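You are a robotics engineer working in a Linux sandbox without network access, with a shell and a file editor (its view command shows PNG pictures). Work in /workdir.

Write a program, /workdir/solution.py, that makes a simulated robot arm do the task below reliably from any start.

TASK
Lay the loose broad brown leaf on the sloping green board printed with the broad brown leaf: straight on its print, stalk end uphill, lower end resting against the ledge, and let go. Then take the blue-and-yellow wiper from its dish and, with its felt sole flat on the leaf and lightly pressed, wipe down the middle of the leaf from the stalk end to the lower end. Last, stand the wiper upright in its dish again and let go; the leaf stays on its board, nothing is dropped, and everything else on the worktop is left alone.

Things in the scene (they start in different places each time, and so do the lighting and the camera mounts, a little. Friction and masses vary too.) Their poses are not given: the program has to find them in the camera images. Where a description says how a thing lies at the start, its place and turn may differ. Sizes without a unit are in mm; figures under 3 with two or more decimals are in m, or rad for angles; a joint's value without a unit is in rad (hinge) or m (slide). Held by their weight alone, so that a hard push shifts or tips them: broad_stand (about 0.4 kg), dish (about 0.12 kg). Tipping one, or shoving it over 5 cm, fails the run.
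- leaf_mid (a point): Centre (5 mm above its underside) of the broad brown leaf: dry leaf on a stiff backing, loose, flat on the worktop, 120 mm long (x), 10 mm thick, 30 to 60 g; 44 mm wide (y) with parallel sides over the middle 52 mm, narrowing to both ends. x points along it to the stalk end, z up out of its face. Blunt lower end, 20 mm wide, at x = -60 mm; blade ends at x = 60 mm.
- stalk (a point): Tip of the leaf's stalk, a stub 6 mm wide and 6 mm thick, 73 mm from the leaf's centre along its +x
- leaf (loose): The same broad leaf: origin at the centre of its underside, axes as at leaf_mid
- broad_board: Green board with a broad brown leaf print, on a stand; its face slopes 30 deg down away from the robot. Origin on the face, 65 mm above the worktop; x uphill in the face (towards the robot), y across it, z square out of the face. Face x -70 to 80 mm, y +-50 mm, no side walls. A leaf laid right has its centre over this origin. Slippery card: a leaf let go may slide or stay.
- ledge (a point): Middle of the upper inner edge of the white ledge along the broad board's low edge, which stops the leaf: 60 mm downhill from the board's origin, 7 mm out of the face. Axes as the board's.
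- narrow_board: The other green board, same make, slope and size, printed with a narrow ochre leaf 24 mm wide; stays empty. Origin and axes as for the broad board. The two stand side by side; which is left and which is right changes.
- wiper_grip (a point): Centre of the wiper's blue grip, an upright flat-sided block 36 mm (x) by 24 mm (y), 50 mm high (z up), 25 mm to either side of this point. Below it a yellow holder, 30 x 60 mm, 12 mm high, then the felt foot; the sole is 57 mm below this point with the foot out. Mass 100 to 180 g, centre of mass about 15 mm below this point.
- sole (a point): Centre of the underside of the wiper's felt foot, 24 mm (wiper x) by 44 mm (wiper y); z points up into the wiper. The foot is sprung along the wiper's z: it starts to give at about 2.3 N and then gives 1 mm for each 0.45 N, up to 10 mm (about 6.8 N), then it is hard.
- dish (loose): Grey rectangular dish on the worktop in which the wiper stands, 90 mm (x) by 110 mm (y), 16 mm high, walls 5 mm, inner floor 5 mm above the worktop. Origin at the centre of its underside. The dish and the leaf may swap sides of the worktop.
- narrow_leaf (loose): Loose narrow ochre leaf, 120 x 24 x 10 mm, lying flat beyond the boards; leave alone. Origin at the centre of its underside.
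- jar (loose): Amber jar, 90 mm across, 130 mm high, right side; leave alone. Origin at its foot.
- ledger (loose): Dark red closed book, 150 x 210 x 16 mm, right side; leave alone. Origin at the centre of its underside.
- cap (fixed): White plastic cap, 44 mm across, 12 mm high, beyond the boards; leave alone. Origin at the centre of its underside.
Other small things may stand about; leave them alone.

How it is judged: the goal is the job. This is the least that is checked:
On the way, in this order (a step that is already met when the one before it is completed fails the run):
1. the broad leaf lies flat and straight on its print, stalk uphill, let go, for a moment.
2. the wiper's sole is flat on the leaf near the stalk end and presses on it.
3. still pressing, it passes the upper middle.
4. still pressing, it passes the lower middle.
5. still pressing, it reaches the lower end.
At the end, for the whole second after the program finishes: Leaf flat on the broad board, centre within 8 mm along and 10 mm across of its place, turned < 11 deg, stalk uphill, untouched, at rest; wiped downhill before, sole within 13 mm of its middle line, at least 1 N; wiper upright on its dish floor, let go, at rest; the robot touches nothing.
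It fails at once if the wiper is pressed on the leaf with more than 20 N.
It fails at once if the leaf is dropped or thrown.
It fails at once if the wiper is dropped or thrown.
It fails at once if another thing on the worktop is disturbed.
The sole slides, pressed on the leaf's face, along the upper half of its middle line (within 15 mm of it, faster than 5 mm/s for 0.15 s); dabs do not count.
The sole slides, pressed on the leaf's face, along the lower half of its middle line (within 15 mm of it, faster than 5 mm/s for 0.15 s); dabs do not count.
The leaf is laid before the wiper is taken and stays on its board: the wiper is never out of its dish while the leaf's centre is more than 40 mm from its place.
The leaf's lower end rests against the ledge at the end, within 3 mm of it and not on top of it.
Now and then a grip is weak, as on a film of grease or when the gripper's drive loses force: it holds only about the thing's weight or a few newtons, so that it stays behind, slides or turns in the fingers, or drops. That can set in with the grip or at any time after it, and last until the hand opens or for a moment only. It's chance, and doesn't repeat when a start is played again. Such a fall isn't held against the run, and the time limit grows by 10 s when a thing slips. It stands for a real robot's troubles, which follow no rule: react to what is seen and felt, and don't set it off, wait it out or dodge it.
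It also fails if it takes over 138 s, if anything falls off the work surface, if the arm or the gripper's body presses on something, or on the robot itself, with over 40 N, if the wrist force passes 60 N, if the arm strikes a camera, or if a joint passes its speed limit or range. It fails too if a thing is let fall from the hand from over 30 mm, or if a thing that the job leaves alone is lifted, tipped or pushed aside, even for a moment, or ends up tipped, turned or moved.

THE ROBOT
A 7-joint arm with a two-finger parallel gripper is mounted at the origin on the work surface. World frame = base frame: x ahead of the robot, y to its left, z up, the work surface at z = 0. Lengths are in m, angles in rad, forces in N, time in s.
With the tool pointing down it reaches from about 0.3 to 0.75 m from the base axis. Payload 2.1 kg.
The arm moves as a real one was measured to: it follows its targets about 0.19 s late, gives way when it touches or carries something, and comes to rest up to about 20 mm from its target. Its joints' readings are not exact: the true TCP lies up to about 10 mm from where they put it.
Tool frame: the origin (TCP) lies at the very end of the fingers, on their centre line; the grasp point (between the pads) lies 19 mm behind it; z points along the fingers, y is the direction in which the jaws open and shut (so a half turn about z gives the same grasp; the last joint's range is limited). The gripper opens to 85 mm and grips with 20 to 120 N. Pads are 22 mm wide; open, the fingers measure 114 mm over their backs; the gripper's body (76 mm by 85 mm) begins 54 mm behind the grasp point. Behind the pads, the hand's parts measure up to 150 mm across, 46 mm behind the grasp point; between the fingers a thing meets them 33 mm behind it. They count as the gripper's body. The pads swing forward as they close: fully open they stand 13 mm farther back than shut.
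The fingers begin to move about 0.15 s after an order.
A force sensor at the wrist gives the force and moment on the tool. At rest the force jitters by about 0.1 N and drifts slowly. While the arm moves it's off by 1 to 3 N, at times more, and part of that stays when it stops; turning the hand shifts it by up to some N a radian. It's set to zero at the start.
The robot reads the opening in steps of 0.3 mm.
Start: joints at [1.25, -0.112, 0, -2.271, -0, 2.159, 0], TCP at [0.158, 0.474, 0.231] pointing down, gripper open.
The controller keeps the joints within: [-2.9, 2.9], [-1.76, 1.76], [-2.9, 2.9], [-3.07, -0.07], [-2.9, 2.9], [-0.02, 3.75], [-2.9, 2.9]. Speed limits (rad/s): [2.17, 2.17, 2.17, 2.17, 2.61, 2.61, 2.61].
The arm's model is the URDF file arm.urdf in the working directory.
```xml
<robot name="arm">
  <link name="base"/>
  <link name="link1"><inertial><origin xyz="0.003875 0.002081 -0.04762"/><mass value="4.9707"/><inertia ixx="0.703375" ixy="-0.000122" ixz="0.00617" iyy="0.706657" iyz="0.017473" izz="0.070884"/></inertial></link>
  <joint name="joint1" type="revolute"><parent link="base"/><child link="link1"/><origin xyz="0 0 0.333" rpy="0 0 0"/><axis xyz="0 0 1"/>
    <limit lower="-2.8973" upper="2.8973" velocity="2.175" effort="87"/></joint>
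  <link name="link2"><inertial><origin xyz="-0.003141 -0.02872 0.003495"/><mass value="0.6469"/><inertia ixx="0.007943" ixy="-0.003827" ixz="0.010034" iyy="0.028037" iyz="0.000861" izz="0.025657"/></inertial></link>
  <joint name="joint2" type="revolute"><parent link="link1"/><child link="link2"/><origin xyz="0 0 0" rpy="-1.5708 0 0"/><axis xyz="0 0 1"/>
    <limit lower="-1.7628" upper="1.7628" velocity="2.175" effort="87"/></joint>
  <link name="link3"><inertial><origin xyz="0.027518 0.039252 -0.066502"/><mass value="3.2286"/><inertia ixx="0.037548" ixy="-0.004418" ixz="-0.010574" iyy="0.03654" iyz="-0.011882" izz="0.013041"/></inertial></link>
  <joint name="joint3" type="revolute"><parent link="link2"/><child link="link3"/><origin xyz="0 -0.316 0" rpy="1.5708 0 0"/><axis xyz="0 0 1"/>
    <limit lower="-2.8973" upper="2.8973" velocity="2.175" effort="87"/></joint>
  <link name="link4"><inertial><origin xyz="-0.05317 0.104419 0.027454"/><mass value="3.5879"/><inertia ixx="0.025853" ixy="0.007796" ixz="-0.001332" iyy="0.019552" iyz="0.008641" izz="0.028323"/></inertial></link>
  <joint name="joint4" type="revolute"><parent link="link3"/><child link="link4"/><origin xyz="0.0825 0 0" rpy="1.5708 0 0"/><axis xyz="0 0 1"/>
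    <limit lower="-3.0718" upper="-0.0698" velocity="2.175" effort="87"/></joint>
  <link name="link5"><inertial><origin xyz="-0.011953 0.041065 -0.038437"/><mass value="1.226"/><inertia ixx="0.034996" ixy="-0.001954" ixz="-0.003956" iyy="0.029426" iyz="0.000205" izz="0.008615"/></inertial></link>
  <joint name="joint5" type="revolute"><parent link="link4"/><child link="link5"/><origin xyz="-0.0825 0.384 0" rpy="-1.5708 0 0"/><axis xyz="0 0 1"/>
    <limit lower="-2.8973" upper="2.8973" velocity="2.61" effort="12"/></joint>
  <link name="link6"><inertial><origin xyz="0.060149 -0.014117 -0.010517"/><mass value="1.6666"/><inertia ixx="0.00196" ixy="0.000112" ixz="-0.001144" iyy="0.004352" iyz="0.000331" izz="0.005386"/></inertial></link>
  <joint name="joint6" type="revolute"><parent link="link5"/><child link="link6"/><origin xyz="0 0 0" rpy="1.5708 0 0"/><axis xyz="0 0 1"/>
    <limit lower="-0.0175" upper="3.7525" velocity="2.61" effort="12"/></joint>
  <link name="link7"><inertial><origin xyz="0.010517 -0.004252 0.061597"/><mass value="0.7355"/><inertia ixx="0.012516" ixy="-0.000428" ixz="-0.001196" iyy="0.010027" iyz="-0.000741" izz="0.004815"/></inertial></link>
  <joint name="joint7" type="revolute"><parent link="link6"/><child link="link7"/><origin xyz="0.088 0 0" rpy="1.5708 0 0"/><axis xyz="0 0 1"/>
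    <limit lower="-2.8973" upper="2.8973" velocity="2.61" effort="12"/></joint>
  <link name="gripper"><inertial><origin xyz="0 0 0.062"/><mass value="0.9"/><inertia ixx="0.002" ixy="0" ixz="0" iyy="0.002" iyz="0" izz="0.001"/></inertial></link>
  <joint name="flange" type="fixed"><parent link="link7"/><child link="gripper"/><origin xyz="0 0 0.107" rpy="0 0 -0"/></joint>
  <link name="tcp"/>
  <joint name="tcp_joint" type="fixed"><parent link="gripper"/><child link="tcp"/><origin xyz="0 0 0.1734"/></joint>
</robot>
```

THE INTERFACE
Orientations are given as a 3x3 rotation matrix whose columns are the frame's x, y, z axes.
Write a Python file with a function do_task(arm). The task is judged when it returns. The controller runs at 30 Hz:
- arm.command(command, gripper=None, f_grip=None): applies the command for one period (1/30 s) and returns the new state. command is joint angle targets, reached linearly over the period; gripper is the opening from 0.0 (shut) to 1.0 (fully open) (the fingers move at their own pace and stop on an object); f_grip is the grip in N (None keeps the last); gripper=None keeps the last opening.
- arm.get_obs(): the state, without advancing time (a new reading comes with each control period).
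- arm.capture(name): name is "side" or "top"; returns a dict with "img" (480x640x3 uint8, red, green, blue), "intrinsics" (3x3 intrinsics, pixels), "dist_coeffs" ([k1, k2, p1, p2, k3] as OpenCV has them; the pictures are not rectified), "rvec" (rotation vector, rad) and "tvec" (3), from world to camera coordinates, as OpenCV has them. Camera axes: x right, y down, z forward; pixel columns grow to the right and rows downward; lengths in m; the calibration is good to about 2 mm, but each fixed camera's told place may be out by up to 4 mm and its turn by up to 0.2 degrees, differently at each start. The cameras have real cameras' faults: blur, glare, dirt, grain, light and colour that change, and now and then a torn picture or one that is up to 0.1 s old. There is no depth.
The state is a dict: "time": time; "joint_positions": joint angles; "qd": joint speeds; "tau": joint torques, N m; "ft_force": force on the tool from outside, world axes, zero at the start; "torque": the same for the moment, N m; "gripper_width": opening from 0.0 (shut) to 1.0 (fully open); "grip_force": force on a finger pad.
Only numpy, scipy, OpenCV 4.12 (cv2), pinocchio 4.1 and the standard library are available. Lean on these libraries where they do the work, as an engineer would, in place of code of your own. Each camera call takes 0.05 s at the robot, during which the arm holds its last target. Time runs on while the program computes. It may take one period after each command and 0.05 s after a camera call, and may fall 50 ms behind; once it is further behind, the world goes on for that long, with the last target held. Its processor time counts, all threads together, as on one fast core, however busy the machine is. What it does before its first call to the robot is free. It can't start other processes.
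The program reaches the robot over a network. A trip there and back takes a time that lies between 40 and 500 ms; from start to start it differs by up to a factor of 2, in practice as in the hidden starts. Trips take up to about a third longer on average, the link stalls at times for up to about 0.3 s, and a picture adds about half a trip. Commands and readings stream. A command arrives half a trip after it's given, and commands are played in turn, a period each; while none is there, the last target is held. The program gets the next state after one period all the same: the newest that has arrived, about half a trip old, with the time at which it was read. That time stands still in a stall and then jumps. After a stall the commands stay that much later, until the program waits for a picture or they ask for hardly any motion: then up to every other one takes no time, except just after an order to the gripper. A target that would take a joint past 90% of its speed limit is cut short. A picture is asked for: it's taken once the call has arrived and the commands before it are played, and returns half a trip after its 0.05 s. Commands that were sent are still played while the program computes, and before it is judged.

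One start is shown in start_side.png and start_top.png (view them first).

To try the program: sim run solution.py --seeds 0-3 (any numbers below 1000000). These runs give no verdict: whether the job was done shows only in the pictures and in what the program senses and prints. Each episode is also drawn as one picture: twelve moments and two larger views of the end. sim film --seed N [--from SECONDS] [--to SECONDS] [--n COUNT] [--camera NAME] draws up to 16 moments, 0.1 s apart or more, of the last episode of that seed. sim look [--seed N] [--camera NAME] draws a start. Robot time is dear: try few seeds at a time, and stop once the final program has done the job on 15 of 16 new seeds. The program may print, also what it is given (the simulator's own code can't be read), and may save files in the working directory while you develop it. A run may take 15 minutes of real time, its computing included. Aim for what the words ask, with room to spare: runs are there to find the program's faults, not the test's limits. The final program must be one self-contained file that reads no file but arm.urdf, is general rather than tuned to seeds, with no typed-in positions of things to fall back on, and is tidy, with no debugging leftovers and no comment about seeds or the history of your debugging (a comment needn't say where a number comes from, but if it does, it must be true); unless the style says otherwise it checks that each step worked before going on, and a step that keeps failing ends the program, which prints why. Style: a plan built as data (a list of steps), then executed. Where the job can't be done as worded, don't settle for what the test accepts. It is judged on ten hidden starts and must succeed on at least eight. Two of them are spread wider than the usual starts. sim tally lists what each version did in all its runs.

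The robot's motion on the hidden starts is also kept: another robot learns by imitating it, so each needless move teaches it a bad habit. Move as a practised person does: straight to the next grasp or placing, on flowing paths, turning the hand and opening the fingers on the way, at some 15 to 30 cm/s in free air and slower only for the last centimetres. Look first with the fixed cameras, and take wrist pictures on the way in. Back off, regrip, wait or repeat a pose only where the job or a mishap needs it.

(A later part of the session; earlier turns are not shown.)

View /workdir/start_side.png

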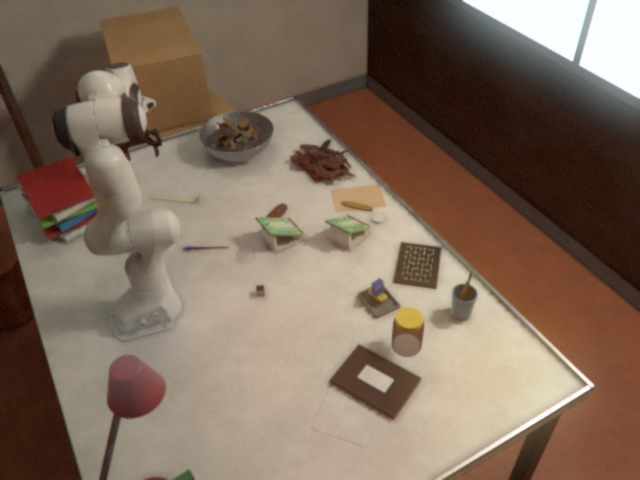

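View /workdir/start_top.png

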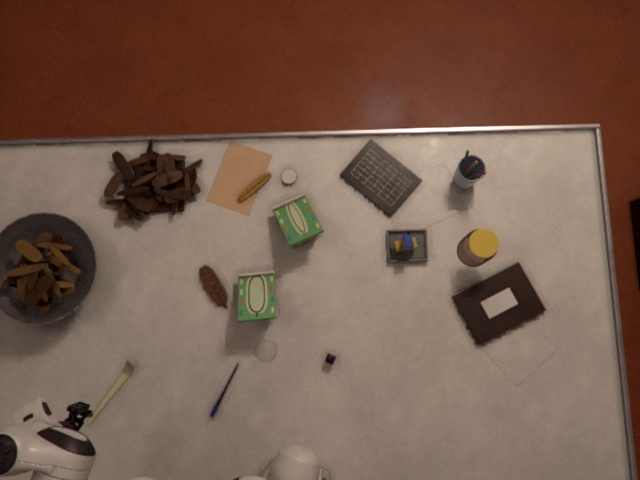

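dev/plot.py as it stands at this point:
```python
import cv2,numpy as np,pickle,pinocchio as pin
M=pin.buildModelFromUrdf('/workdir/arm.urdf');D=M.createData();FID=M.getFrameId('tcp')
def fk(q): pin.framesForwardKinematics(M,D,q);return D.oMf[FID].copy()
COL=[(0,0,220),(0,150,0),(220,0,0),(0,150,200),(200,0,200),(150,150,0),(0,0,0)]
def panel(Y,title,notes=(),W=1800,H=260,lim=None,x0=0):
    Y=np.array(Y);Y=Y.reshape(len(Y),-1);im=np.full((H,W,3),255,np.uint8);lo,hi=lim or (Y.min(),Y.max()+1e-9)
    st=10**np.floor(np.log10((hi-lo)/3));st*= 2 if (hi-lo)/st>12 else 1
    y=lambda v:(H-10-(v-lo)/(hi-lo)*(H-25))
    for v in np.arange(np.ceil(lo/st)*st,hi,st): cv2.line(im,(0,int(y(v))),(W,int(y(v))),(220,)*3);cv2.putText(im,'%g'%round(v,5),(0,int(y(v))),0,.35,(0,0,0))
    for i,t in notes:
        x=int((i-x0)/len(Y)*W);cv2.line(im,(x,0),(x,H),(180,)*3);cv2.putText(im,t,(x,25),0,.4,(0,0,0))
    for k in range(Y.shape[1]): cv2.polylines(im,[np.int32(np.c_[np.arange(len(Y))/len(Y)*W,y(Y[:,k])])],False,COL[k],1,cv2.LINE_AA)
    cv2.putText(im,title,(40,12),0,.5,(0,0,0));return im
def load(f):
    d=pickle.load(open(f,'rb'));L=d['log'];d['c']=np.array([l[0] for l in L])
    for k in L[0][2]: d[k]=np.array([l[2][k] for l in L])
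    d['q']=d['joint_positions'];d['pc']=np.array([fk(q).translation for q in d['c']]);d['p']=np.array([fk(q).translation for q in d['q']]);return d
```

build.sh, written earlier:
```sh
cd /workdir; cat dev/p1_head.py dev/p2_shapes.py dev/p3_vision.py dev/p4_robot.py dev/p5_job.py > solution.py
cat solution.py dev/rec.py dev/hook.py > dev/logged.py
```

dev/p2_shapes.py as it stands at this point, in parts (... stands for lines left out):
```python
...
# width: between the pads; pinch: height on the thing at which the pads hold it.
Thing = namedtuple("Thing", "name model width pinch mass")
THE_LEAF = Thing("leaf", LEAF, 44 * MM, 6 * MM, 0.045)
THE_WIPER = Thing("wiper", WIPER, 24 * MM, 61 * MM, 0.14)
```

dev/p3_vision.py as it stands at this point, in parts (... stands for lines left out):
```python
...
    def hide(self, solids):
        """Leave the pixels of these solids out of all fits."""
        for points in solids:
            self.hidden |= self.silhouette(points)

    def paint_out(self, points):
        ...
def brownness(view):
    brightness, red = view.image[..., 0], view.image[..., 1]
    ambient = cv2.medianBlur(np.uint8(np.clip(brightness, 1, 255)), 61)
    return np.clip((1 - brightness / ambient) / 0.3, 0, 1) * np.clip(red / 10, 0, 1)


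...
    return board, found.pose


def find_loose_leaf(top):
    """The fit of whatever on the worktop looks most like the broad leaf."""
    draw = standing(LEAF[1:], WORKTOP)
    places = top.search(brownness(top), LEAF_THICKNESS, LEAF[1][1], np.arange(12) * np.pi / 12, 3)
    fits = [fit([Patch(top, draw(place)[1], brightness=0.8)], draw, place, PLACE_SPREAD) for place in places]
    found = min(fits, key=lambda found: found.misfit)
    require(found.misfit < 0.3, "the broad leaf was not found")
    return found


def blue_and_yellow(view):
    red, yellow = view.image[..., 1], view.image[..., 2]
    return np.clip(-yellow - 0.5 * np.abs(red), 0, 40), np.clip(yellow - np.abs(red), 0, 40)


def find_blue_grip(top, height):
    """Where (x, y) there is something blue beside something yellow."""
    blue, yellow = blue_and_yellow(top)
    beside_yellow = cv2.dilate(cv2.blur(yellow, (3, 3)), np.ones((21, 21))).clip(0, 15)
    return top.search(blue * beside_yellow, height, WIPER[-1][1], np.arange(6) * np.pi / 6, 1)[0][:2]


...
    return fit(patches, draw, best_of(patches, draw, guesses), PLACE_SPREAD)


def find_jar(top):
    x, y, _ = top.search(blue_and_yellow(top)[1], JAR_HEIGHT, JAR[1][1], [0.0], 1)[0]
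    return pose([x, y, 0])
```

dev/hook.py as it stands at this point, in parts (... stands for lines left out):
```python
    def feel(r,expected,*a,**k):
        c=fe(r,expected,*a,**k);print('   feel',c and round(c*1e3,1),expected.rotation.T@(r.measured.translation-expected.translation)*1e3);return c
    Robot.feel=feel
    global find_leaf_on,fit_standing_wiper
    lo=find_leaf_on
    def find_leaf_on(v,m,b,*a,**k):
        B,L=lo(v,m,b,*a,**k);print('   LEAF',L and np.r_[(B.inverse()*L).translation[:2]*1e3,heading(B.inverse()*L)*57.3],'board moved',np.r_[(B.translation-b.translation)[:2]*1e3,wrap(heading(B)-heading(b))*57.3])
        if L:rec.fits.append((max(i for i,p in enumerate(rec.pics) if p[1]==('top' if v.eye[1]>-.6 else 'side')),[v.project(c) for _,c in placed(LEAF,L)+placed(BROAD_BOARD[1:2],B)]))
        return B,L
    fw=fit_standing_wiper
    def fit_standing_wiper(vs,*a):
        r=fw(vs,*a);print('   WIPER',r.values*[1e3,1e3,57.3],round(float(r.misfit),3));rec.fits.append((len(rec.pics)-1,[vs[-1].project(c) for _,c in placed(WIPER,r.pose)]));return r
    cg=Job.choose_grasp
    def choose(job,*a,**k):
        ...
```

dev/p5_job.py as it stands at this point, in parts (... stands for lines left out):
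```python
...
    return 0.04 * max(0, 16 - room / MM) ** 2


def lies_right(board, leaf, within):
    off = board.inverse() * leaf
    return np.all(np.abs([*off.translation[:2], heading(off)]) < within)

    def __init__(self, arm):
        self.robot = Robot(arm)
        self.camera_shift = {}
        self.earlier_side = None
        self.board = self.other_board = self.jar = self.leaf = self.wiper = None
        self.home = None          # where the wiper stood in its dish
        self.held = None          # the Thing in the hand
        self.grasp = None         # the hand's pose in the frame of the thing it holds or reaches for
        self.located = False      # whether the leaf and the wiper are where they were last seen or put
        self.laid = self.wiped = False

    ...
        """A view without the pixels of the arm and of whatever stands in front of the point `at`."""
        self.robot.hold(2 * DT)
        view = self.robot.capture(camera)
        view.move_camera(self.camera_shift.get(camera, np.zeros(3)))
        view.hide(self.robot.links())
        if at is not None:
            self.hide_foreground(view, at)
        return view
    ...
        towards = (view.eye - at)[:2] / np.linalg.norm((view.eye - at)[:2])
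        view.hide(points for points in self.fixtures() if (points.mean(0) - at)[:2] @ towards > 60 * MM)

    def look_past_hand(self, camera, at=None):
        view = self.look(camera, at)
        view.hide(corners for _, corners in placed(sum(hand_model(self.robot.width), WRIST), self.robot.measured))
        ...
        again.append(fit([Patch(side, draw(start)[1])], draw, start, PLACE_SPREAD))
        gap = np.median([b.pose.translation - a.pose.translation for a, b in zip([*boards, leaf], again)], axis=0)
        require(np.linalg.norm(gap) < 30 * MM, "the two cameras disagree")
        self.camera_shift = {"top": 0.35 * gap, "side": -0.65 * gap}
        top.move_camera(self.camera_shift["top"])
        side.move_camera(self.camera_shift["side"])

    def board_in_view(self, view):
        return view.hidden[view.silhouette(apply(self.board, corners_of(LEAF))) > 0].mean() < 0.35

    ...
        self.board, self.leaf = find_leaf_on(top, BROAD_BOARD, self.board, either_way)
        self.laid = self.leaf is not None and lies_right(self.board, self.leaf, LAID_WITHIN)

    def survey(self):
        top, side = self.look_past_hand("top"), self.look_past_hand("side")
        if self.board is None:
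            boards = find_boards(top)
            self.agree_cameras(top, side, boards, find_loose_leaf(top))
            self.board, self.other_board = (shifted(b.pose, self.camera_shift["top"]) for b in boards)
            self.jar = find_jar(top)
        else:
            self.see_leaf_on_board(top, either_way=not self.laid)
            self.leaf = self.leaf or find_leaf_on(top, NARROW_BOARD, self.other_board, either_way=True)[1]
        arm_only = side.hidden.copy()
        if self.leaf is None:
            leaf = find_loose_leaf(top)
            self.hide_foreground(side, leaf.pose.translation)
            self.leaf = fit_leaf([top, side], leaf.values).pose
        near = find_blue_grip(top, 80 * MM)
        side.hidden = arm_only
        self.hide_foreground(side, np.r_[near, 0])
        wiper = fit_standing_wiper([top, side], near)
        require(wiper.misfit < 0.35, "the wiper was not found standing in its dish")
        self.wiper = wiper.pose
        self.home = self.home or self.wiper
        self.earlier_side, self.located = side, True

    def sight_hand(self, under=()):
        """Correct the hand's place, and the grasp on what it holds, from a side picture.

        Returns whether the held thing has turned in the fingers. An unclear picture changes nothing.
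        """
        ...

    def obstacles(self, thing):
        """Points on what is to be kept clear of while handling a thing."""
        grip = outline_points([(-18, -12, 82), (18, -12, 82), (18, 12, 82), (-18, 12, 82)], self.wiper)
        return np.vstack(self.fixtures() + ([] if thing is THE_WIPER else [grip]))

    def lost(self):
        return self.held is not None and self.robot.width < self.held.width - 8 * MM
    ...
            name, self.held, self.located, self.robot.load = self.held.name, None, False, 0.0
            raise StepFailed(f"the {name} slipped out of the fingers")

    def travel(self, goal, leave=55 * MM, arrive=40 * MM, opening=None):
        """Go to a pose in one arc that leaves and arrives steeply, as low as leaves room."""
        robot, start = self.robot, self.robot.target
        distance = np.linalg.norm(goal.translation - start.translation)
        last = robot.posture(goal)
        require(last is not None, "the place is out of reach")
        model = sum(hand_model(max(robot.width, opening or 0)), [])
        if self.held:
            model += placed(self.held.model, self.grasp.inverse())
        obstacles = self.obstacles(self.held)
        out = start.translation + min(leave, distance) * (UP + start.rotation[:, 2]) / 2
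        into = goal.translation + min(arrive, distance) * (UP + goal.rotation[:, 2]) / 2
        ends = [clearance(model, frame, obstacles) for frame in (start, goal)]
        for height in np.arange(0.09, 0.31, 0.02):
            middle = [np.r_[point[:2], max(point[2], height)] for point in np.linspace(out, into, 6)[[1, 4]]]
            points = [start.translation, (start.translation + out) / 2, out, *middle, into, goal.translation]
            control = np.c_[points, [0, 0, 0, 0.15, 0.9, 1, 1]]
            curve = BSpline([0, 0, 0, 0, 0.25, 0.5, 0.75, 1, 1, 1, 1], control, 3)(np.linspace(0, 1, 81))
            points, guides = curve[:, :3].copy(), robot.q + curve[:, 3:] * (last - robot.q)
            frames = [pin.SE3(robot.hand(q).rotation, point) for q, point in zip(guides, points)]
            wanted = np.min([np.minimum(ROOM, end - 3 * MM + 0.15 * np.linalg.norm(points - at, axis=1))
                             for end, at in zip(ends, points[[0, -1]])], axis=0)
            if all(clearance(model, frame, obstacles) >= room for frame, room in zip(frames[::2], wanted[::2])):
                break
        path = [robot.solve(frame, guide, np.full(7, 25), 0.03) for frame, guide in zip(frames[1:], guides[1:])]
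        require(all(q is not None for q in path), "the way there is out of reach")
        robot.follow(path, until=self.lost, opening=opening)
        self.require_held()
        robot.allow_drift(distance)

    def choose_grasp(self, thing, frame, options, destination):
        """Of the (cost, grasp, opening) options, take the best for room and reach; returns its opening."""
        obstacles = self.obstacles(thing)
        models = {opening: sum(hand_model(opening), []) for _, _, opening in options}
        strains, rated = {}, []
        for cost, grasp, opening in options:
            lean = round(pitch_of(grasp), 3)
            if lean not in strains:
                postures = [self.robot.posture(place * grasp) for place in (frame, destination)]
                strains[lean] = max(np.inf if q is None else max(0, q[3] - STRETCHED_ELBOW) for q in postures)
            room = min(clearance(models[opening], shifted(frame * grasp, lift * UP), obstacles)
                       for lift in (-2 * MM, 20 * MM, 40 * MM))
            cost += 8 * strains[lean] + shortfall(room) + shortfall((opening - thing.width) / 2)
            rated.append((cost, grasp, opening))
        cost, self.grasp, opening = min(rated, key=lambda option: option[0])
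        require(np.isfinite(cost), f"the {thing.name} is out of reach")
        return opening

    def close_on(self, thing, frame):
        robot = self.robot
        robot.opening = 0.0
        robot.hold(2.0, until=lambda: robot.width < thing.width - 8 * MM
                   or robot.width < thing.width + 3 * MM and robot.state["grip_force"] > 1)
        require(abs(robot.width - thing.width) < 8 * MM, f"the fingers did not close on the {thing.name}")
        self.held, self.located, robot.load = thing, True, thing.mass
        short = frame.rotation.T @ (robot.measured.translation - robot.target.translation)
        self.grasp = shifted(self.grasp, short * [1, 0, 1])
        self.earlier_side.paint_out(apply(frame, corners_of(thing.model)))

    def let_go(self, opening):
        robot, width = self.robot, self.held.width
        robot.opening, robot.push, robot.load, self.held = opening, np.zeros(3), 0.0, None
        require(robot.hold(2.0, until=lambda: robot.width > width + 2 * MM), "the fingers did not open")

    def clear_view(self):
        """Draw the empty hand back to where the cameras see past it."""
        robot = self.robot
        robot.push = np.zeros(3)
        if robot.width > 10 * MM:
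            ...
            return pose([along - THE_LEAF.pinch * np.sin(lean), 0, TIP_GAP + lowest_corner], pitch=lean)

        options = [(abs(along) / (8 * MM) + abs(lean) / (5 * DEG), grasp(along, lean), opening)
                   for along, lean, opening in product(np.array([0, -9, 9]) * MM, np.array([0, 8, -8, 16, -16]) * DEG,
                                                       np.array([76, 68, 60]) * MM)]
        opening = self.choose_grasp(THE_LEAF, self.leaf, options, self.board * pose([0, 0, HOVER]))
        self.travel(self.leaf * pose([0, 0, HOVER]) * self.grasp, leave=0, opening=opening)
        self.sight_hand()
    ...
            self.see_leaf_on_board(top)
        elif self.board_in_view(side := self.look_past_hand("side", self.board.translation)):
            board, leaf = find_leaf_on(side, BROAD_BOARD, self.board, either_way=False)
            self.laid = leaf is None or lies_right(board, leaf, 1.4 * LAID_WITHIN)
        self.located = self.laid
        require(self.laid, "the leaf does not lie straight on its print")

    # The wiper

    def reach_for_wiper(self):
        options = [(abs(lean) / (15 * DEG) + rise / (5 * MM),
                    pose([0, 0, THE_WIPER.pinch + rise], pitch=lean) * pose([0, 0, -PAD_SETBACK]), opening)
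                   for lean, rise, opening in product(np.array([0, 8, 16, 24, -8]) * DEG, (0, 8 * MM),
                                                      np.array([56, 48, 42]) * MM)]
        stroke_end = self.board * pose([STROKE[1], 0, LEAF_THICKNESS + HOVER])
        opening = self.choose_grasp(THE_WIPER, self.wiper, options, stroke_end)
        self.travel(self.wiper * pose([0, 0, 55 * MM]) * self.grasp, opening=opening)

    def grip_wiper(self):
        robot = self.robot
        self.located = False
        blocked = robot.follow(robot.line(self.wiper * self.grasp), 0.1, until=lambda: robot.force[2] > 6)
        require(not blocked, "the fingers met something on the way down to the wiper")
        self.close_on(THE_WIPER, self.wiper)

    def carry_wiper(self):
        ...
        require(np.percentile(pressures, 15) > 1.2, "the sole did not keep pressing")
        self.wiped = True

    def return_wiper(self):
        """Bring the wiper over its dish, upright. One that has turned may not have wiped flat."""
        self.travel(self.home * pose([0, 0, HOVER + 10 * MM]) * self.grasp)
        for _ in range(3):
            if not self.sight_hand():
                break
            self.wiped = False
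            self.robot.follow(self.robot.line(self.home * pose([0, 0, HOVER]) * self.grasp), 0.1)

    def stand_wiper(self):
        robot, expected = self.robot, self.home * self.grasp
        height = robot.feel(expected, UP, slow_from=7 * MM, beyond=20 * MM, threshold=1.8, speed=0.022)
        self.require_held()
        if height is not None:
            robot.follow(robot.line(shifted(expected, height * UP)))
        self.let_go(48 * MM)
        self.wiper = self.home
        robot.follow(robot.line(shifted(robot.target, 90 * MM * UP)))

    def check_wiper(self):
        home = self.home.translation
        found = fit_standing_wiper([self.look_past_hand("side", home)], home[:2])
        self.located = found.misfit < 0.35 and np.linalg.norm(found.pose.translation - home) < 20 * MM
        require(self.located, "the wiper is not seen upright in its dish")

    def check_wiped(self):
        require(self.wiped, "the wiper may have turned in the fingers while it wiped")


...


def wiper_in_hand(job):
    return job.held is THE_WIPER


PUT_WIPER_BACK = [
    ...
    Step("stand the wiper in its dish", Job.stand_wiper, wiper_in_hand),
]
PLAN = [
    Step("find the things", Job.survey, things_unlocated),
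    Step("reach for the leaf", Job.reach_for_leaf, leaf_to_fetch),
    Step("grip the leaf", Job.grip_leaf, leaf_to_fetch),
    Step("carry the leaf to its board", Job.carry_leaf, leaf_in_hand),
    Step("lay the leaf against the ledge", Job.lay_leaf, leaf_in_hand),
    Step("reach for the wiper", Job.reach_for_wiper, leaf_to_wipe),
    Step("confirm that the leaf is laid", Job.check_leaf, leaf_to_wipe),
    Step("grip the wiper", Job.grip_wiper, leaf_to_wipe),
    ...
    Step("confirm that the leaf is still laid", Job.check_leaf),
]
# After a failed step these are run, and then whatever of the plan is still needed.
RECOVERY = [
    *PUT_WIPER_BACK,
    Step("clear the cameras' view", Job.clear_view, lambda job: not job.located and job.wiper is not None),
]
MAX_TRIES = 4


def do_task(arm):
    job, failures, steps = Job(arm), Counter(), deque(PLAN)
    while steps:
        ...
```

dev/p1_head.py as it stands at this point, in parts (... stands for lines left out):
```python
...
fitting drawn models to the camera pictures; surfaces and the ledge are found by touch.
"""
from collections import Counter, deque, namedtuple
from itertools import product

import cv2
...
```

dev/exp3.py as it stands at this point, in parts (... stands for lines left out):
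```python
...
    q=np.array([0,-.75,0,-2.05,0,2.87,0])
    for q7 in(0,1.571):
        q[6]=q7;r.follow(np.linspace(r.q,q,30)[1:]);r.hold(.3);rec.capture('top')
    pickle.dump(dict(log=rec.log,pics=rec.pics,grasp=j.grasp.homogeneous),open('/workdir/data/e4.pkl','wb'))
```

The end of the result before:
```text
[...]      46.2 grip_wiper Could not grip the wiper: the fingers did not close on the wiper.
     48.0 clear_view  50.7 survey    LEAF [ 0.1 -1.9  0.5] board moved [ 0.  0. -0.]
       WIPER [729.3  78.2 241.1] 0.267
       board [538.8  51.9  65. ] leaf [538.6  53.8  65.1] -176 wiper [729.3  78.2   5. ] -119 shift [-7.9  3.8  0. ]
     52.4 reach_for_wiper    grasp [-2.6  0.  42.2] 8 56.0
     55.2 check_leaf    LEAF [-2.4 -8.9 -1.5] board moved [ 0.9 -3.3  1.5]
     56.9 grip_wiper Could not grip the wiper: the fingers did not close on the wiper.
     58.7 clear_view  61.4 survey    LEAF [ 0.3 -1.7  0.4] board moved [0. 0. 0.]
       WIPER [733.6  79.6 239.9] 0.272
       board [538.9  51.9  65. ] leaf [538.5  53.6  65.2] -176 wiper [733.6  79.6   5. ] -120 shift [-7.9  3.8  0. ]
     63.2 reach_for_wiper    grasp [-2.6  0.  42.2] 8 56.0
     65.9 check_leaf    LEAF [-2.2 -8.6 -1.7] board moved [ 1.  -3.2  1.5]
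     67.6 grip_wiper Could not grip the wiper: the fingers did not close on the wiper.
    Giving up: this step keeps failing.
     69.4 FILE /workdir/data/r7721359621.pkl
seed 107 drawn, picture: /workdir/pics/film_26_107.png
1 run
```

```bash
cd /workdir; python3 - <<'E'
import pickle,cv2,numpy as np
rows=[]
for s in (101,105,107):
    d=pickle.load(open(f'data/run{s}.pkl','rb'));n=[i for i,t in d['notes'] if t=='survey'][1]
    P=[p for p in d['pics'] if p[0]>n][:2]
    rows.append(np.hstack([cv2.resize(P[0][2]['img'][120:350,140:440],None,fx=2.6,fy=2.6,interpolation=cv2.INTER_CUBIC),cv2.resize(P[1][2]['img'][130:360,180:480],None,fx=2.6,fy=2.6,interpolation=cv2.INTER_CUBIC)]))
cv2.imwrite('/tmp/m.png',np.vstack(rows)[...,::-1])
E
sim film --seed 101 --from 9.3 --to 11.5 --n 12
```

View /tmp/m.png

```text
picture: /workdir/pics/part_0_101.png
```

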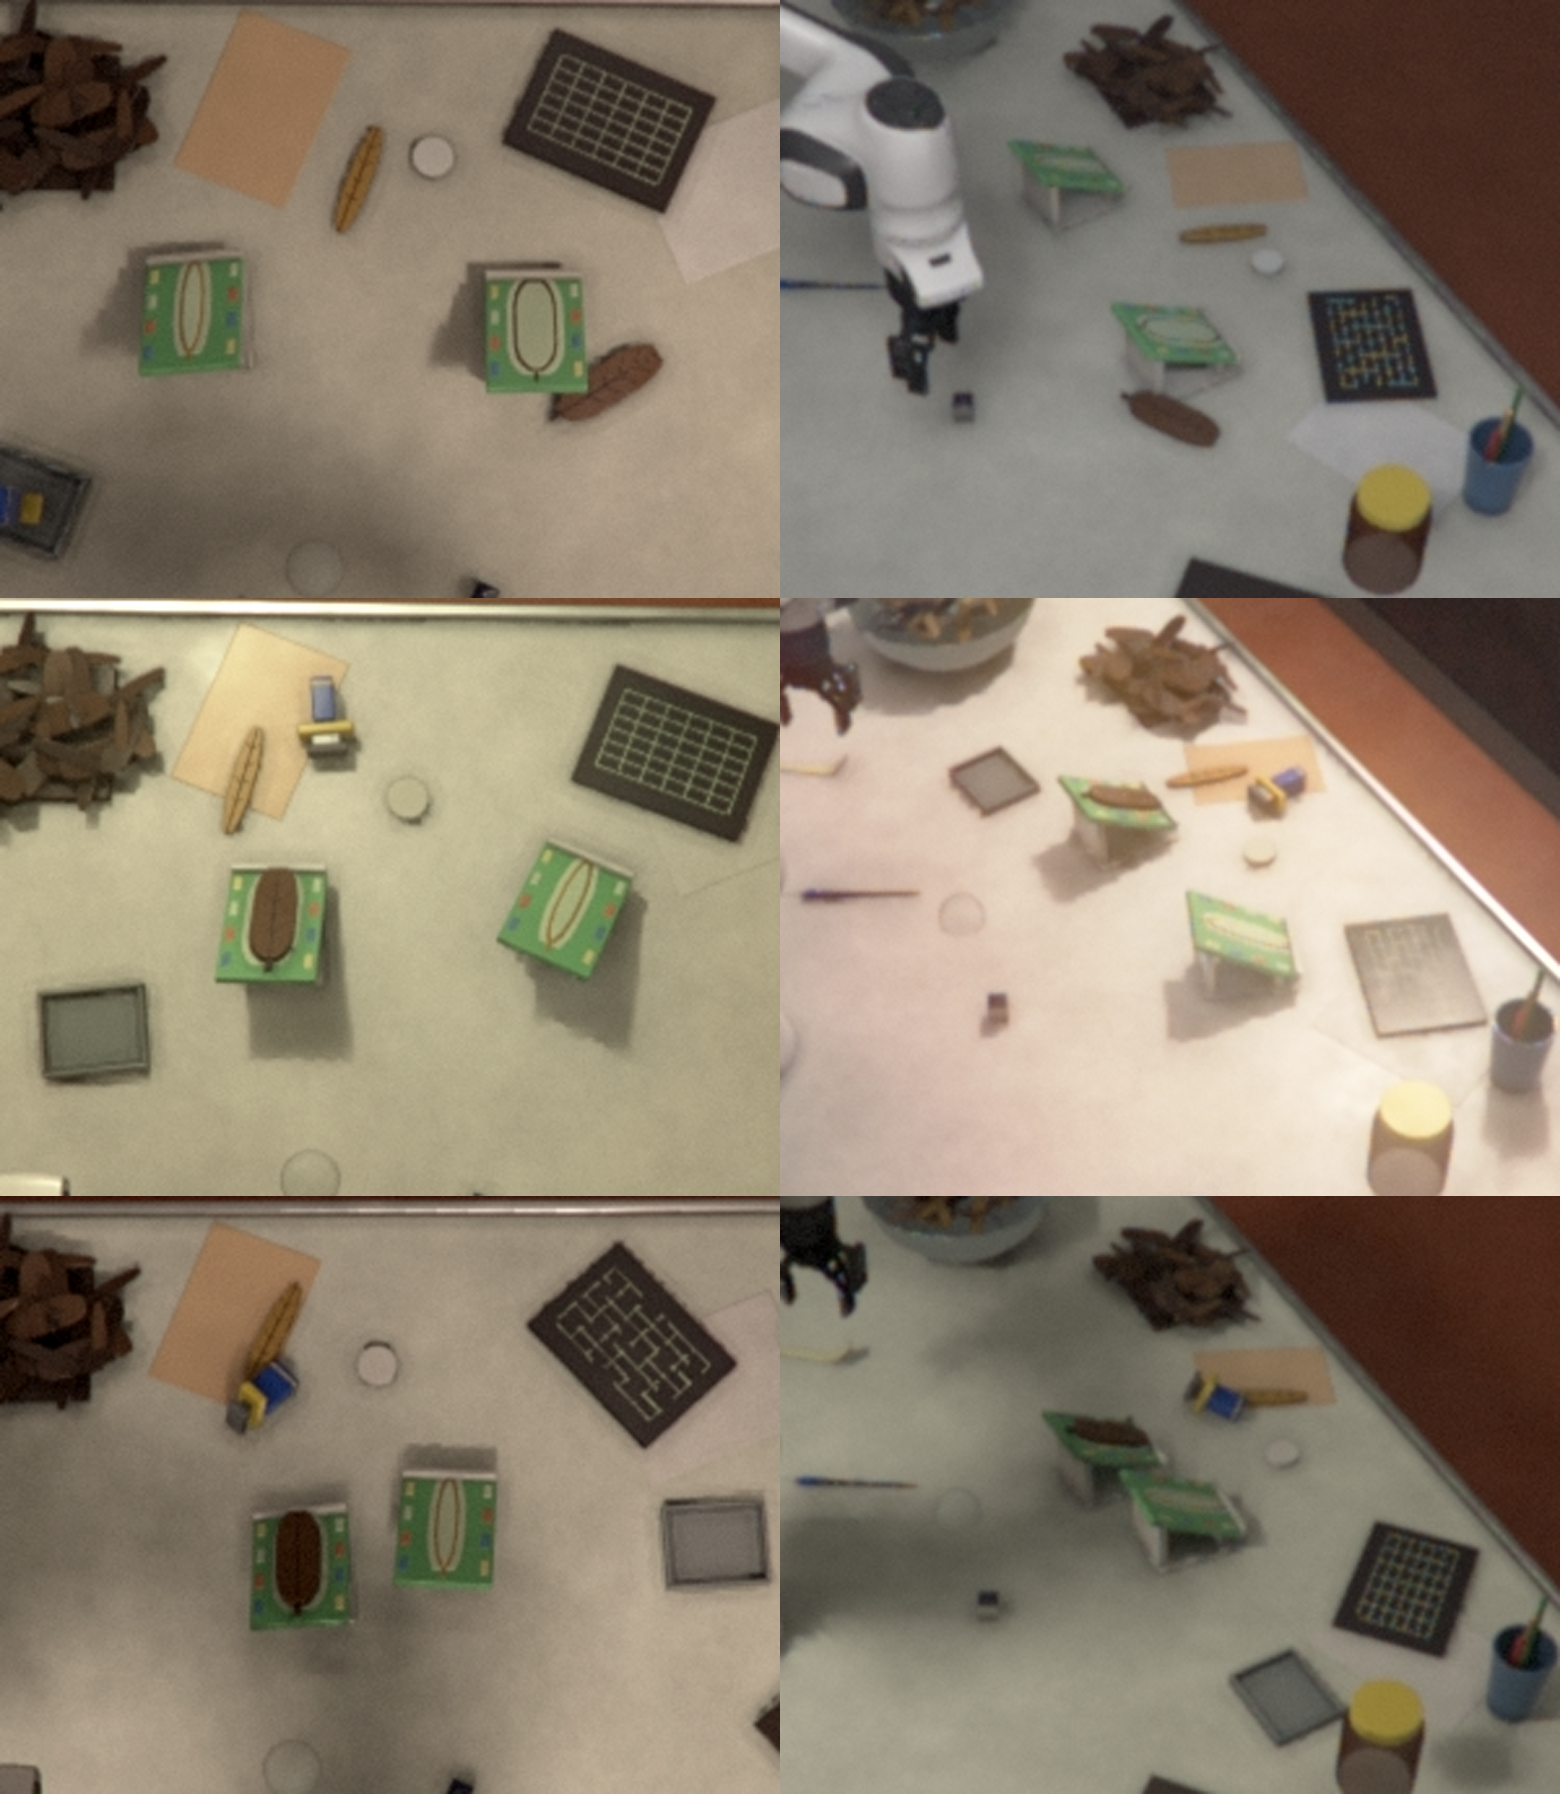

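```bash
cd /workdir; python3 - <<'E'
def rep(s,a,b):
    assert a in s,a
    return s.replace(a,b)
p='dev/p2_shapes.py';s=open(p).read()
s=rep(s,'''JAR = [''','''NARROW_LEAF = [("leaf side", slab(NARROW_OUTLINE, 0, 10)), ("leaf", slab(NARROW_OUTLINE, 10, 10))]
JAR = [''')
s=rep(s,'''61 * MM, 0.14)
''','''61 * MM, 0.14)
THE_WIPER_SIDEWAYS = Thing("wiper", placed(WIPER, pose(yaw=90 * DEG)), 36 * MM, 61 * MM, 0.14)
# A toppled wiper rests on a narrow face of its grip, or on the grip's top edge and one end of the holder.
TOPPLED = [(THE_WIPER, 90 * DEG), (THE_WIPER_SIDEWAYS, 110 * DEG)]
''')
open(p,'w').write(s)

p='dev/p3_vision.py';s=open(p).read()
a=s.index("def find_loose_leaf");b=s.index("def blue_and_yellow")
s=s[:a]+'''def find_loose_leaf(top):
    """The fit of what on the worktop looks most like the broad leaf, and more so than like the narrow one."""
    broad, narrow = standing(LEAF[1:], WORKTOP), standing(NARROW_LEAF, WORKTOP)
    fits = []
    for place in top.search(brownness(top), LEAF_THICKNESS, LEAF[1][1], np.arange(12) * np.pi / 12, 4):
        patches = [Patch(top, broad(place)[1], brightness=0.8)]
        found = fit(patches, broad, place, PLACE_SPREAD)
        if found.misfit < 0.25 and found.misfit < fit(patches, narrow, found.values, PLACE_SPREAD).misfit:
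            fits.append(found)
    require(fits, "the broad leaf was not found")
    return min(fits, key=lambda found: found.misfit)


'''+s[b:]
s=rep(s,"np.clip(red / 10, 0, 1)","np.clip(red / 10, 0, 1) * (view.hidden == 0)")
a=s.index("def fit_standing_wiper");b=s.index("def find_jar")
s=s[:a]+'''def fit_wiper(views, near, may_have_fallen):
    """The wiper's fit around a place (x, y), standing or else toppled, and as which Thing to grip it."""
    def fit_resting(thing, rest, yaws):
        def draw(values):
            frame = pose([values[0], values[1], 0], values[2]) * rest
            return frame, placed(thing.model, frame)

        at = near
        for _ in range(2):
            found = fit(patches, draw, best_of(patches, draw, [(*at, yaw) for yaw in yaws]), PLACE_SPREAD)
            at = found.values[:2]
        return found

    room = placed([("", drum(62, 0, 50) if may_have_fallen else drum(34, 0, 50)), WIPER[-1]], pose([*near, 0]))
    patches = [Patch(view, room, brightness=0.12, margin=4) for view in views]
    upright = fit_resting(THE_WIPER, pose([0, 0, DISH_FLOOR]), np.pi + np.arange(-6, 6) * np.pi / 12)
    rated = [(0.85 * upright.misfit, upright, THE_WIPER)]
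    for thing, pitch in TOPPLED if may_have_fallen else []:
        rest = pose(pitch=pitch) * pose([0, 0, -thing.pinch])
        rest = shifted(rest, -apply(rest, corners_of(thing.model))[:, 2].min() * UP)
        found = fit_resting(thing, rest, np.arange(16) * np.pi / 8)
        rated.append((found.misfit, found, thing))
    return min(rated, key=lambda entry: entry[0])[1:]


'''+s[b:]
s=rep(s,"def find_blue_grip(top, height):","def find_blue_grip(top):");s=rep(s,"beside_yellow, height,","beside_yellow, 65 * MM,")
open(p,'w').write(s)

p='dev/p5_job.py';s=open(p).read()
s=rep(s,'''        self.home = None          # where the wiper stood in its dish
''','''        self.home = None          # where the wiper stood in its dish
        self.toppled = None       # the Thing as which the wiper lies on the worktop, if it does
        self.destination = None   # where the thing in the hand is to go
''')
a=s.index("    def survey");b=s.index("    def sight_hand")
s=s[:a]+'''    def survey(self):
        top, side = self.look_past_hand("top"), self.look_past_hand("side")
        first_look = self.home is None
        if first_look:
            boards = find_boards(top)
            self.board, self.other_board = (board.pose for board in boards)
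            self.jar, self.leaf = find_jar(top), None
        else:
            self.see_leaf_on_board(top, either_way=not self.laid)
            self.leaf = self.leaf or find_leaf_on(top, NARROW_BOARD, self.other_board, either_way=True)[1]
        top.hide(apply(board, corners_of(BROAD_BOARD)) for board in (self.board, self.other_board))
        if self.leaf is None:
            leaf = find_loose_leaf(top)
            if first_look:
                self.agree_cameras(top, side, boards, leaf)
                leaf = find_loose_leaf(top) if False else leaf
            self.leaf = fit_leaf([top, self.without_foreground(side, leaf.pose.translation)], leaf.values).pose
        near = find_blue_grip(top)
        wiper, thing = fit_wiper([top, self.without_foreground(side, np.r_[near, 0])], near, not first_look)
        require(wiper.misfit < 0.6, "the wiper was not found")
        self.wiper = wiper.pose
        self.home = self.home or self.wiper
        in_dish = is_upright(self.wiper) and np.linalg.norm(self.wiper.translation - self.home.translation) < 35 * MM
        self.toppled = None if in_dish else thing
        self.earlier_side, self.located = side, True

'''.replace("                leaf = find_loose_leaf(top) if False else leaf\n","")+s[b:]
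s=rep(s,'''        side.move_camera(self.camera_shift["side"])
''','''        side.move_camera(self.camera_shift["side"])
        self.board, self.other_board = (shifted(board.pose, self.camera_shift["top"]) for board in boards)
''')
s=rep(s,'''        self.camera_shift = {"top": 0.35 * gap, "side": -0.65 * gap}
        top.move_camera(self.camera_shift["top"])
        side.move_camera(self.camera_shift["side"])
        self.board, self.other_board = (shifted(board.pose, self.camera_shift["top"]) for board in boards)
''','''        for camera, view, share in (("top", top, 0.35), ("side", side, -0.65)):
            view.move_camera(share * gap)
            self.camera_shift[camera] += share * gap
        self.board, self.other_board = (shifted(board.pose, 0.35 * gap) for board in boards)
''')
s=rep(s,"self.camera_shift = {}",'self.camera_shift = {"top": np.zeros(3), "side": np.zeros(3)}');s=rep(s,"self.camera_shift.get(camera, np.zeros(3))","self.camera_shift[camera]")
a=s.index("        if at is not None");b=s.index("    def look_past_hand")
s=s[:a]+'''        return view if at is None else self.without_foreground(view, at)

    def without_foreground(self, view, at):
        view = copy(view)
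        towards = (view.eye - at)[:2] / np.linalg.norm((view.eye - at)[:2])
        view.hide(points for points in self.fixtures() if (points.mean(0) - at)[:2] @ towards > 60 * MM)
        return view

'''+s[b:]
s=rep(s,"def lies_right",'''def is_upright(frame):
    return frame.rotation[2, 2] > 0.99


def lies_right''')
s=rep(s,"1.4 * LAID_WITHIN","2 * LAID_WITHIN")
s=rep(s,'''        grip = outline_points([(-18, -12, 82), (18, -12, 82), (18, 12, 82), (-18, 12, 82)], self.wiper)
        return np.vstack(self.fixtures() + ([] if thing is THE_WIPER else [grip]))
''','''        wiper = apply(self.wiper, corners_of((self.toppled or THE_WIPER).model))
        return np.vstack(self.fixtures() + ([] if thing and thing.name == "wiper" else [wiper]))
''')
a=s.index("    def travel");b=s.index("    def close_on")
s=s[:a]+'''    def travel(self, goal, leave=55 * MM, arrive=40 * MM, opening=None):
        """Go to a pose in one arc that leaves and arrives steeply, as low as leaves room."""
        robot, start = self.robot, self.robot.target
        distance = np.linalg.norm(goal.translation - start.translation)
        last = robot.posture(goal)
        require(last is not None, "the place is out of reach")
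        model = sum(hand_model(max(robot.width, opening or 0)), WRIST)
        if self.held:
            model += placed(self.held.model, self.grasp.inverse())
        obstacles = self.obstacles(self.held)
        ends = [clearance(model, frame, obstacles) for frame in (start, goal)]
        out = start.translation + min(leave, distance) * (UP + start.rotation[:, 2]) / 2
        into = goal.translation + min(arrive, distance) * (UP + goal.rotation[:, 2]) / 2
        away = min((start.translation - obstacles) * [1, 1, 0], key=np.linalg.norm)
        arcs = []
        # The sidestep gets a thing out from under a board's overhang.
        for sidestep, height in product((0, 60 * MM), np.arange(0.09, 0.26, 0.02)):
            aside = out + sidestep * away / np.linalg.norm(away)
            rise = [np.r_[aside[:2], max(aside[2], height)] if sidestep else aside]
            middle = [np.r_[point[:2], max(point[2], height)] for point in np.linspace(aside, into, 6)[[1, 4]]]
            points = [start.translation, (aside + start.translation) / 2, aside, *middle, into, goal.translation]
            if sidestep:
                points[1:3] = [aside, *rise]
            control = np.c_[points, [0, 0, 0, 0.15, 0.9, 1, 1]]
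            curve = BSpline([0, 0, 0, 0, 0.25, 0.5, 0.75, 1, 1, 1, 1], control, 3)(np.linspace(0, 1, 81))
            points, guides = curve[:, :3].copy(), robot.q + curve[:, 3:] * (last - robot.q)
            frames = [pin.SE3(robot.hand(q).rotation, point) for q, point in zip(guides, points)]
            wanted = np.min([np.minimum(ROOM, end - 3 * MM + 0.15 * np.linalg.norm(points - at, axis=1))
                             for end, at in zip(ends, points[[0, -1]])], axis=0)
            spare = min(clearance(model, frame, obstacles) - room for frame, room in zip(frames[::2], wanted[::2]))
            arcs.append((spare, frames, guides))
            if spare >= 0:
                break
        _, frames, guides = max(arcs, key=lambda arc: arc[0])
        path = [robot.solve(frame, guide, np.full(7, 25), 0.03) for frame, guide in zip(frames[1:], guides[1:])]
        require(all(q is not None for q in path), "the way there is out of reach")
        robot.follow(path, until=self.lost, opening=opening)
        self.require_held()
        robot.allow_drift(distance)

    def choose_grasp(self, thing, frame, options, destinations):
        """Of the (cost, grasp, opening) options, take the best for room and reach; returns its opening."""
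        obstacles = self.obstacles(thing)
        models = {opening: sum(hand_model(opening), WRIST) for opening in {option[2] for option in options}}

        def strain(hand):
            q = self.robot.posture(hand)
            return np.inf if q is None else 8 * max(0, q[3] - STRETCHED_ELBOW)

        def crowding(hand, opening):
            return shortfall(min(clearance(models[opening], shifted(hand, lift * UP), obstacles)
                                 for lift in (0, 20 * MM, 40 * MM)))

        best, chosen = np.inf, None
        options = [(cost + shortfall((opening - thing.width) / 2), grasp, opening) for cost, grasp, opening in options]
        for cost, grasp, opening in sorted(options, key=lambda option: option[0]):
            if cost < best:
                cost += crowding(frame * grasp, opening)
            for place in destinations if cost < best else []:
                total = cost + max(strain(frame * grasp), strain(place * grasp))
                total += crowding(place * grasp, opening) if len(destinations) > 1 else 0
                if total < best:
                    best, self.grasp, self.destination, chosen = total, grasp, place, opening
        require(chosen, f"the {thing.name} is out of reach")
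        return chosen

'''.replace('''            rise = [np.r_[aside[:2], max(aside[2], height)] if sidestep else aside]
''','').replace('''            points = [start.translation, (aside + start.translation) / 2, aside, *middle, into, goal.translation]
            if sidestep:
                points[1:3] = [aside, *rise]
''','''            lift = [aside, np.r_[aside[:2], height]] if sidestep else [(start.translation + out) / 2, out]
            points = [start.translation, *lift, *middle, into, goal.translation]
''')+s[b:]
s=rep(s,'''product(np.array([0, -9, 9]) * MM, np.array([0, 8, -8, 16, -16]) * DEG,
                                                       np.array([76, 68, 60]) * MM)]''','''product(np.array([0, -9, 9, -20, 20]) * MM,
                                                       np.array([0, 8, -8, 16, -16, 26, -26]) * DEG,
                                                       np.array([76, 68, 60]) * MM)]''')
s=rep(s,"options, self.board * pose([0, 0, HOVER]))","options, [self.board * pose([0, 0, HOVER])])")
s=rep(s,"options, stroke_end)\n","options, [stroke_end])\n        self.destination = self.home\n")
s=rep(s,"    def grip_wiper(self):\n",'''    def reach_for_fallen_wiper(self):
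        """Take a toppled wiper with the hand leaning, so that it can be stood up without letting go."""
        thing, pinch = self.toppled, pose([0, 0, self.toppled.pinch])
        lying = np.arccos(self.wiper.rotation[2, 2])
        options = []
        for tilt, flip in product(np.arange(0, 61, 10) * DEG, (0, np.pi)):
            grasp = pinch * pose(pitch=tilt - lying) * pose([0, 0, -PAD_SETBACK], flip)
            too_low = max(0, 4 * MM + 11 * MM * np.sin(tilt) - (self.wiper * grasp).translation[2])
            if abs(tilt - lying) < 66 * DEG:
                options.append((abs(2 * tilt - lying), grasp * pose([0, 0, too_low / np.cos(tilt)]), thing.width + 28 * MM))
        square = 0 if thing is THE_WIPER else np.pi / 2
        places = [self.home * pose(yaw=square + half + askew) for half, askew in product((0, np.pi), (0, -0.4, 0.4))]
        opening = self.choose_grasp(thing, self.wiper, options, places)
        self.travel(shifted(self.wiper * self.grasp, 55 * MM * UP), leave=0, opening=opening)
        self.sight_hand()

    def grip_wiper(self):
''')
s=rep(s,"self.close_on(THE_WIPER, self.wiper)","self.close_on(self.toppled or THE_WIPER, self.wiper)")
a=s.index("    def return_wiper");b=s.index("    def check_wiped")
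s=s[:a]+'''    def return_wiper(self):
        """Bring the wiper over its dish, upright. One that has turned may not have wiped flat."""
        self.travel(self.destination * pose([0, 0, HOVER + 10 * MM]) * self.grasp)
        for _ in range(3):
            if not self.sight_hand():
                break
            self.wiped = False
            self.robot.follow(self.robot.line(self.destination * pose([0, 0, HOVER]) * self.grasp), 0.1)

    def stand_wiper(self):
        robot, expected = self.robot, self.destination * self.grasp
        height = robot.feel(expected, UP, slow_from=7 * MM, beyond=20 * MM, threshold=1.8, speed=0.022)
        self.require_held()
        if height is not None:
            robot.follow(robot.line(shifted(expected, height * UP)))
        self.let_go(self.held.width + 24 * MM)
        self.wiper, self.located, self.toppled = self.home, not self.toppled, None
        robot.follow(robot.line(shifted(robot.target, 90 * MM * UP)))

    def check_wiper(self):
        home = self.home.translation
        found, _ = fit_wiper([self.look_past_hand("side", home)], home[:2], may_have_fallen=True)
        self.located = is_upright(found.pose) and found.misfit < 0.6 and np.linalg.norm(found.pose.translation - home) < 20 * MM
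        require(self.located, "the wiper is not seen upright in its dish")
        self.wiper = found.pose

'''+s[b:]
s=rep(s,"    return job.held is THE_WIPER\n",'''    return job.held is not None and job.held.name == "wiper"


def wiper_fallen(job):
    return job.toppled is not None


def view_to_clear(job):
    return not job.located and job.home is not None
''')
s=rep(s,'''PLAN = [
    Step("find the things", Job.survey, things_unlocated),
''','''LOOK = [
    Step("clear the cameras' view", Job.clear_view, view_to_clear),
    Step("find the things", Job.survey, things_unlocated),
]
PLAN = [
    *LOOK,
''')
a=s.index("RECOVERY = [");b=s.index("MAX_TRIES")
s=s[:a]+'''RECOVERY = [
    *PUT_WIPER_BACK,
    *LOOK,
    Step("reach for the fallen wiper", Job.reach_for_fallen_wiper, wiper_fallen),
    Step("grip the fallen wiper", Job.grip_wiper, wiper_fallen),
    *PUT_WIPER_BACK,
]
'''+s[b:]
s=rep(s,'''        require(wiper.misfit < 0.6, "the wiper was not found")
''','''        require(wiper.misfit < 0.6, "the wiper was not found")
''')
s=rep(s,'''    Step("reach for the wiper", Job.reach_for_wiper, leaf_to_wipe),''','''    Step("reach for the wiper", Job.reach_for_wiper, leaf_to_wipe),''')
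s=rep(s,"    def reach_for_wiper(self):\n",'    def reach_for_wiper(self):\n        require(not self.toppled, "the wiper is not standing in its dish")\n')
open(p,'w').write(s)
p='dev/p3_vision.py';s=open(p).read()
s=rep(s,"self.hidden |= self.silhouette(points)","self.hidden = self.hidden | self.silhouette(points)");open(p,'w').write(s)
p='dev/p1_head.py';s=open(p).read()
s=rep(s,"from itertools","from copy import copy\nfrom itertools");open(p,'w').write(s)
p='dev/hook.py';s=open(p).read()
s=s.replace("fit_standing_wiper","fit_wiper").replace("def fit_wiper(vs,*a):","def fit_wiper(vs,*a,**k):").replace("r=fw(vs,*a);","r,th=fw(vs,*a,**k);").replace("placed(WIPER,r.pose)]));return r","placed(th.model,r.pose)]));return r,th").replace("round(float(r.misfit),3));rec","round(float(r.misfit),3),'up' if is_upright(r.pose) else th.width);rec")
open(p,'w').write(s)
E
sh dev/build.sh; cat > dev/tsurvey.py <<'E'
exec(open('dev/tv.py').read())
fw=fit_wiper
def fit_wiper(*a,**k):
    r,t=fw(*a,**k);print('W',f(r),is_upright(r.pose),t.width,end=' ');return r,t
class Follow(Fake):
    def command(s,c,gripper=None,**k):s.n+=1;s.o=dict(s.o,joint_positions=s.j.robot.q,gripper_width=gripper);return s.o
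for s in sys.argv[1:]:
    d=pickle.load(open(f'data/run{s}.pkl','rb'));P=d['pics'];a=Fake({p[1]:p[2] for p in P[:2]},P[1][3]);j=Job(a);t=time.process_time();j.survey();print(s,'%.2f'%(time.process_time()-t),j.leaf.translation*1e3,round(heading(j.leaf)/DEG))
    a.p={p[1]:p[2] for p in P[-2:]};a.o=P[-1][3]
    S=[i for i,t in d['notes'] if t=='survey']
    if len(S)>1:
        Q=[p for p in P if p[0]>S[1]][:2];a.p={p[1]:p[2] for p in Q};a.o=Q[1][3];j.robot.q=a.o['joint_positions'];j.laid=s!='101';t=time.process_time();j.survey();print('  again','%.2f'%(time.process_time()-t),j.leaf.translation*1e3,round(heading(j.leaf)/DEG),j.laid)
        j.sight_hand=lambda:0;t=time.process_time()
        try:(j.reach_for_fallen_wiper if j.toppled else j.reach_for_leaf)();print(j.grasp.translation*1e3,pitch_of(j.grasp)/DEG,j.robot.q,j.robot.posture(j.destination*j.grasp),'%.2f'%(time.process_time()-t))
        except StepFailed as e:print(e)
    elif 'side' in a.p:
        j.robot.errors=d['sights'][-1]['errors'];t=time.process_time()
        try:j.check_wiper();print('%.2f'%(time.process_time()-t))
        except StepFailed as e:print(e)
E
OMP_NUM_THREADS=1 python3 dev/tsurvey.py 101 105 107 3 4 5 6 109 112 116 118
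python3 - <<'E'
import sys,glob;sys.path.insert(0,'dev')
from plot import *
for f in glob.glob('data/run*.pkl')+['data/e1.pkl','data/e2.pkl','data/e4.pkl']:
    d=load(f);g=d['grip_force'];w=d['gripper_width']*85;m=np.array([l[1]==0 for l in d['log']]);m=np.convolve(m,np.ones(45),'full')[:len(m)]==45
    print(f,np.percentile(g[m],[0,50,100]).round(1),end='; ')
E
```

```text
W [388.2 375.5 176.4] 0.066 True 0.024 101 0.48 [ 357.5 -398.9    0. ] 61
W [388.3 375.3 176. ] 0.119 True 0.024   again 0.66 [ 525.3 -229.8    0. ] 121 False
[-20.    0.    1.9] 0.0 [-0.4  0.5 -0.  -2.1 -0.   2.5  0.6] [-0.2  0.9 -0.  -1.1 -0.1  1.5 -0.2] 0.21
W [484.2 303.9 192.6] 0.098 True 0.024 105 0.48 [ 435.3 -406.     0. ] 70
W [815.   65.5 183. ] 0.382 True 0.024   again 0.31 [594.5 110.1  65.2] -179 True
[-6.5  0.  43.1] 19.999999999999996 [ 0.1  0.8 -0.  -1.4 -0.   2.5  0. ] [ 0.6  0.3 -0.1 -2.4 -0.6  3.   0.9] 0.14
W [ 558.3 -390.1  177.6] 0.092 True 0.024 107 0.44 [508.4 256.4   0. ] 60
W [722.1  75.3 242.1] 0.357 True 0.024   again 0.30 [538.4  53.8  65.2] -176 True
[ 0.  0. 42.] 0.0 [ 0.1  0.7 -0.  -1.4 -0.   2.1 -1. ] [-0.6  0.6 -0.  -1.7 -0.   2.3 -0.6] 0.03
W [ 486.1 -311.8  138.4] 0.125 True 0.024 3 0.44 [550.9 211.8   0. ] -71
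W [ 485.5 -310.8  142.5] 0.380 True 0.024 0.10
W [568.3 225.1 218.8] 0.109 True 0.024 4 0.45 [ 479.9 -374.5    0. ] 67
W [570.  226.2 212.8] 0.275 True 0.024 0.08
W [ 603.7 -332.8  182. ] 0.087 True 0.024 5 0.43 [468. 352.   0.] -27
W [ 599.6 -333.2  180. ] 0.247 True 0.024 0.10
W [453.1 279.1 160.6] 0.116 True 0.024 6 0.43 [ 476.9 -235.3    0. ] 133
W [455.  273.4 160.5] 0.173 True 0.024 0.10
W [ 386.5 -263.2  229.7] 0.086 True 0.024 109 0.42 [519.  418.1   0. ] 132
W [ 386.6 -260.4  234.4] 0.144 True 0.024 0.11
W [ 537.1 -297.8  162.8] 0.109 True 0.024 112 0.46 [585.6 237.7   0. ] -83
W [ 536.1 -294.3  163.8] 0.253 True 0.024 0.11
W [387.3 296.2 224.2] 0.101 True 0.024 116 0.47 [ 590.  -320.9    0. ] 123
W [390.4 293.3 227.3] 0.253 True 0.024 0.09
W [456.8 191.6 204.6] 0.143 True 0.024 118 0.47 [ 458.3 -439.3    0. ] 96
W [458.5 186.9 198.5] 0.296 True 0.024 0.09
data/run4.pkl [42.9 43.5 53. ]; data/run101.pkl [ 0.  50.9 50.9]; data/run109.pkl [51.4 52.  52.8]; data/run118.pkl [26.7 51.6 52.1]; data/run107.pkl [ 0.  51.5 52.2]; data/run3.pkl [51.6 52.1 53. ]; data/run112.pkl [51.6 51.9 53.1]; data/run1.pkl [52.1 52.3 52.9]; data/run105.pkl [51.4 51.4 52. ]; data/run116.pkl [51.6 52.  53.3]; data/run5.pkl [51.1 51.6 52.3]; data/run6.pkl [51.5 51.8 52.7]; data/run2.pkl [52.3 52.8 53.7]; data/e1.pkl [ 0.  44.1 45.3]; data/e2.pkl [41.1 41.6 42.9]; data/e4.pkl [52.2 52.4 52.5];
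```

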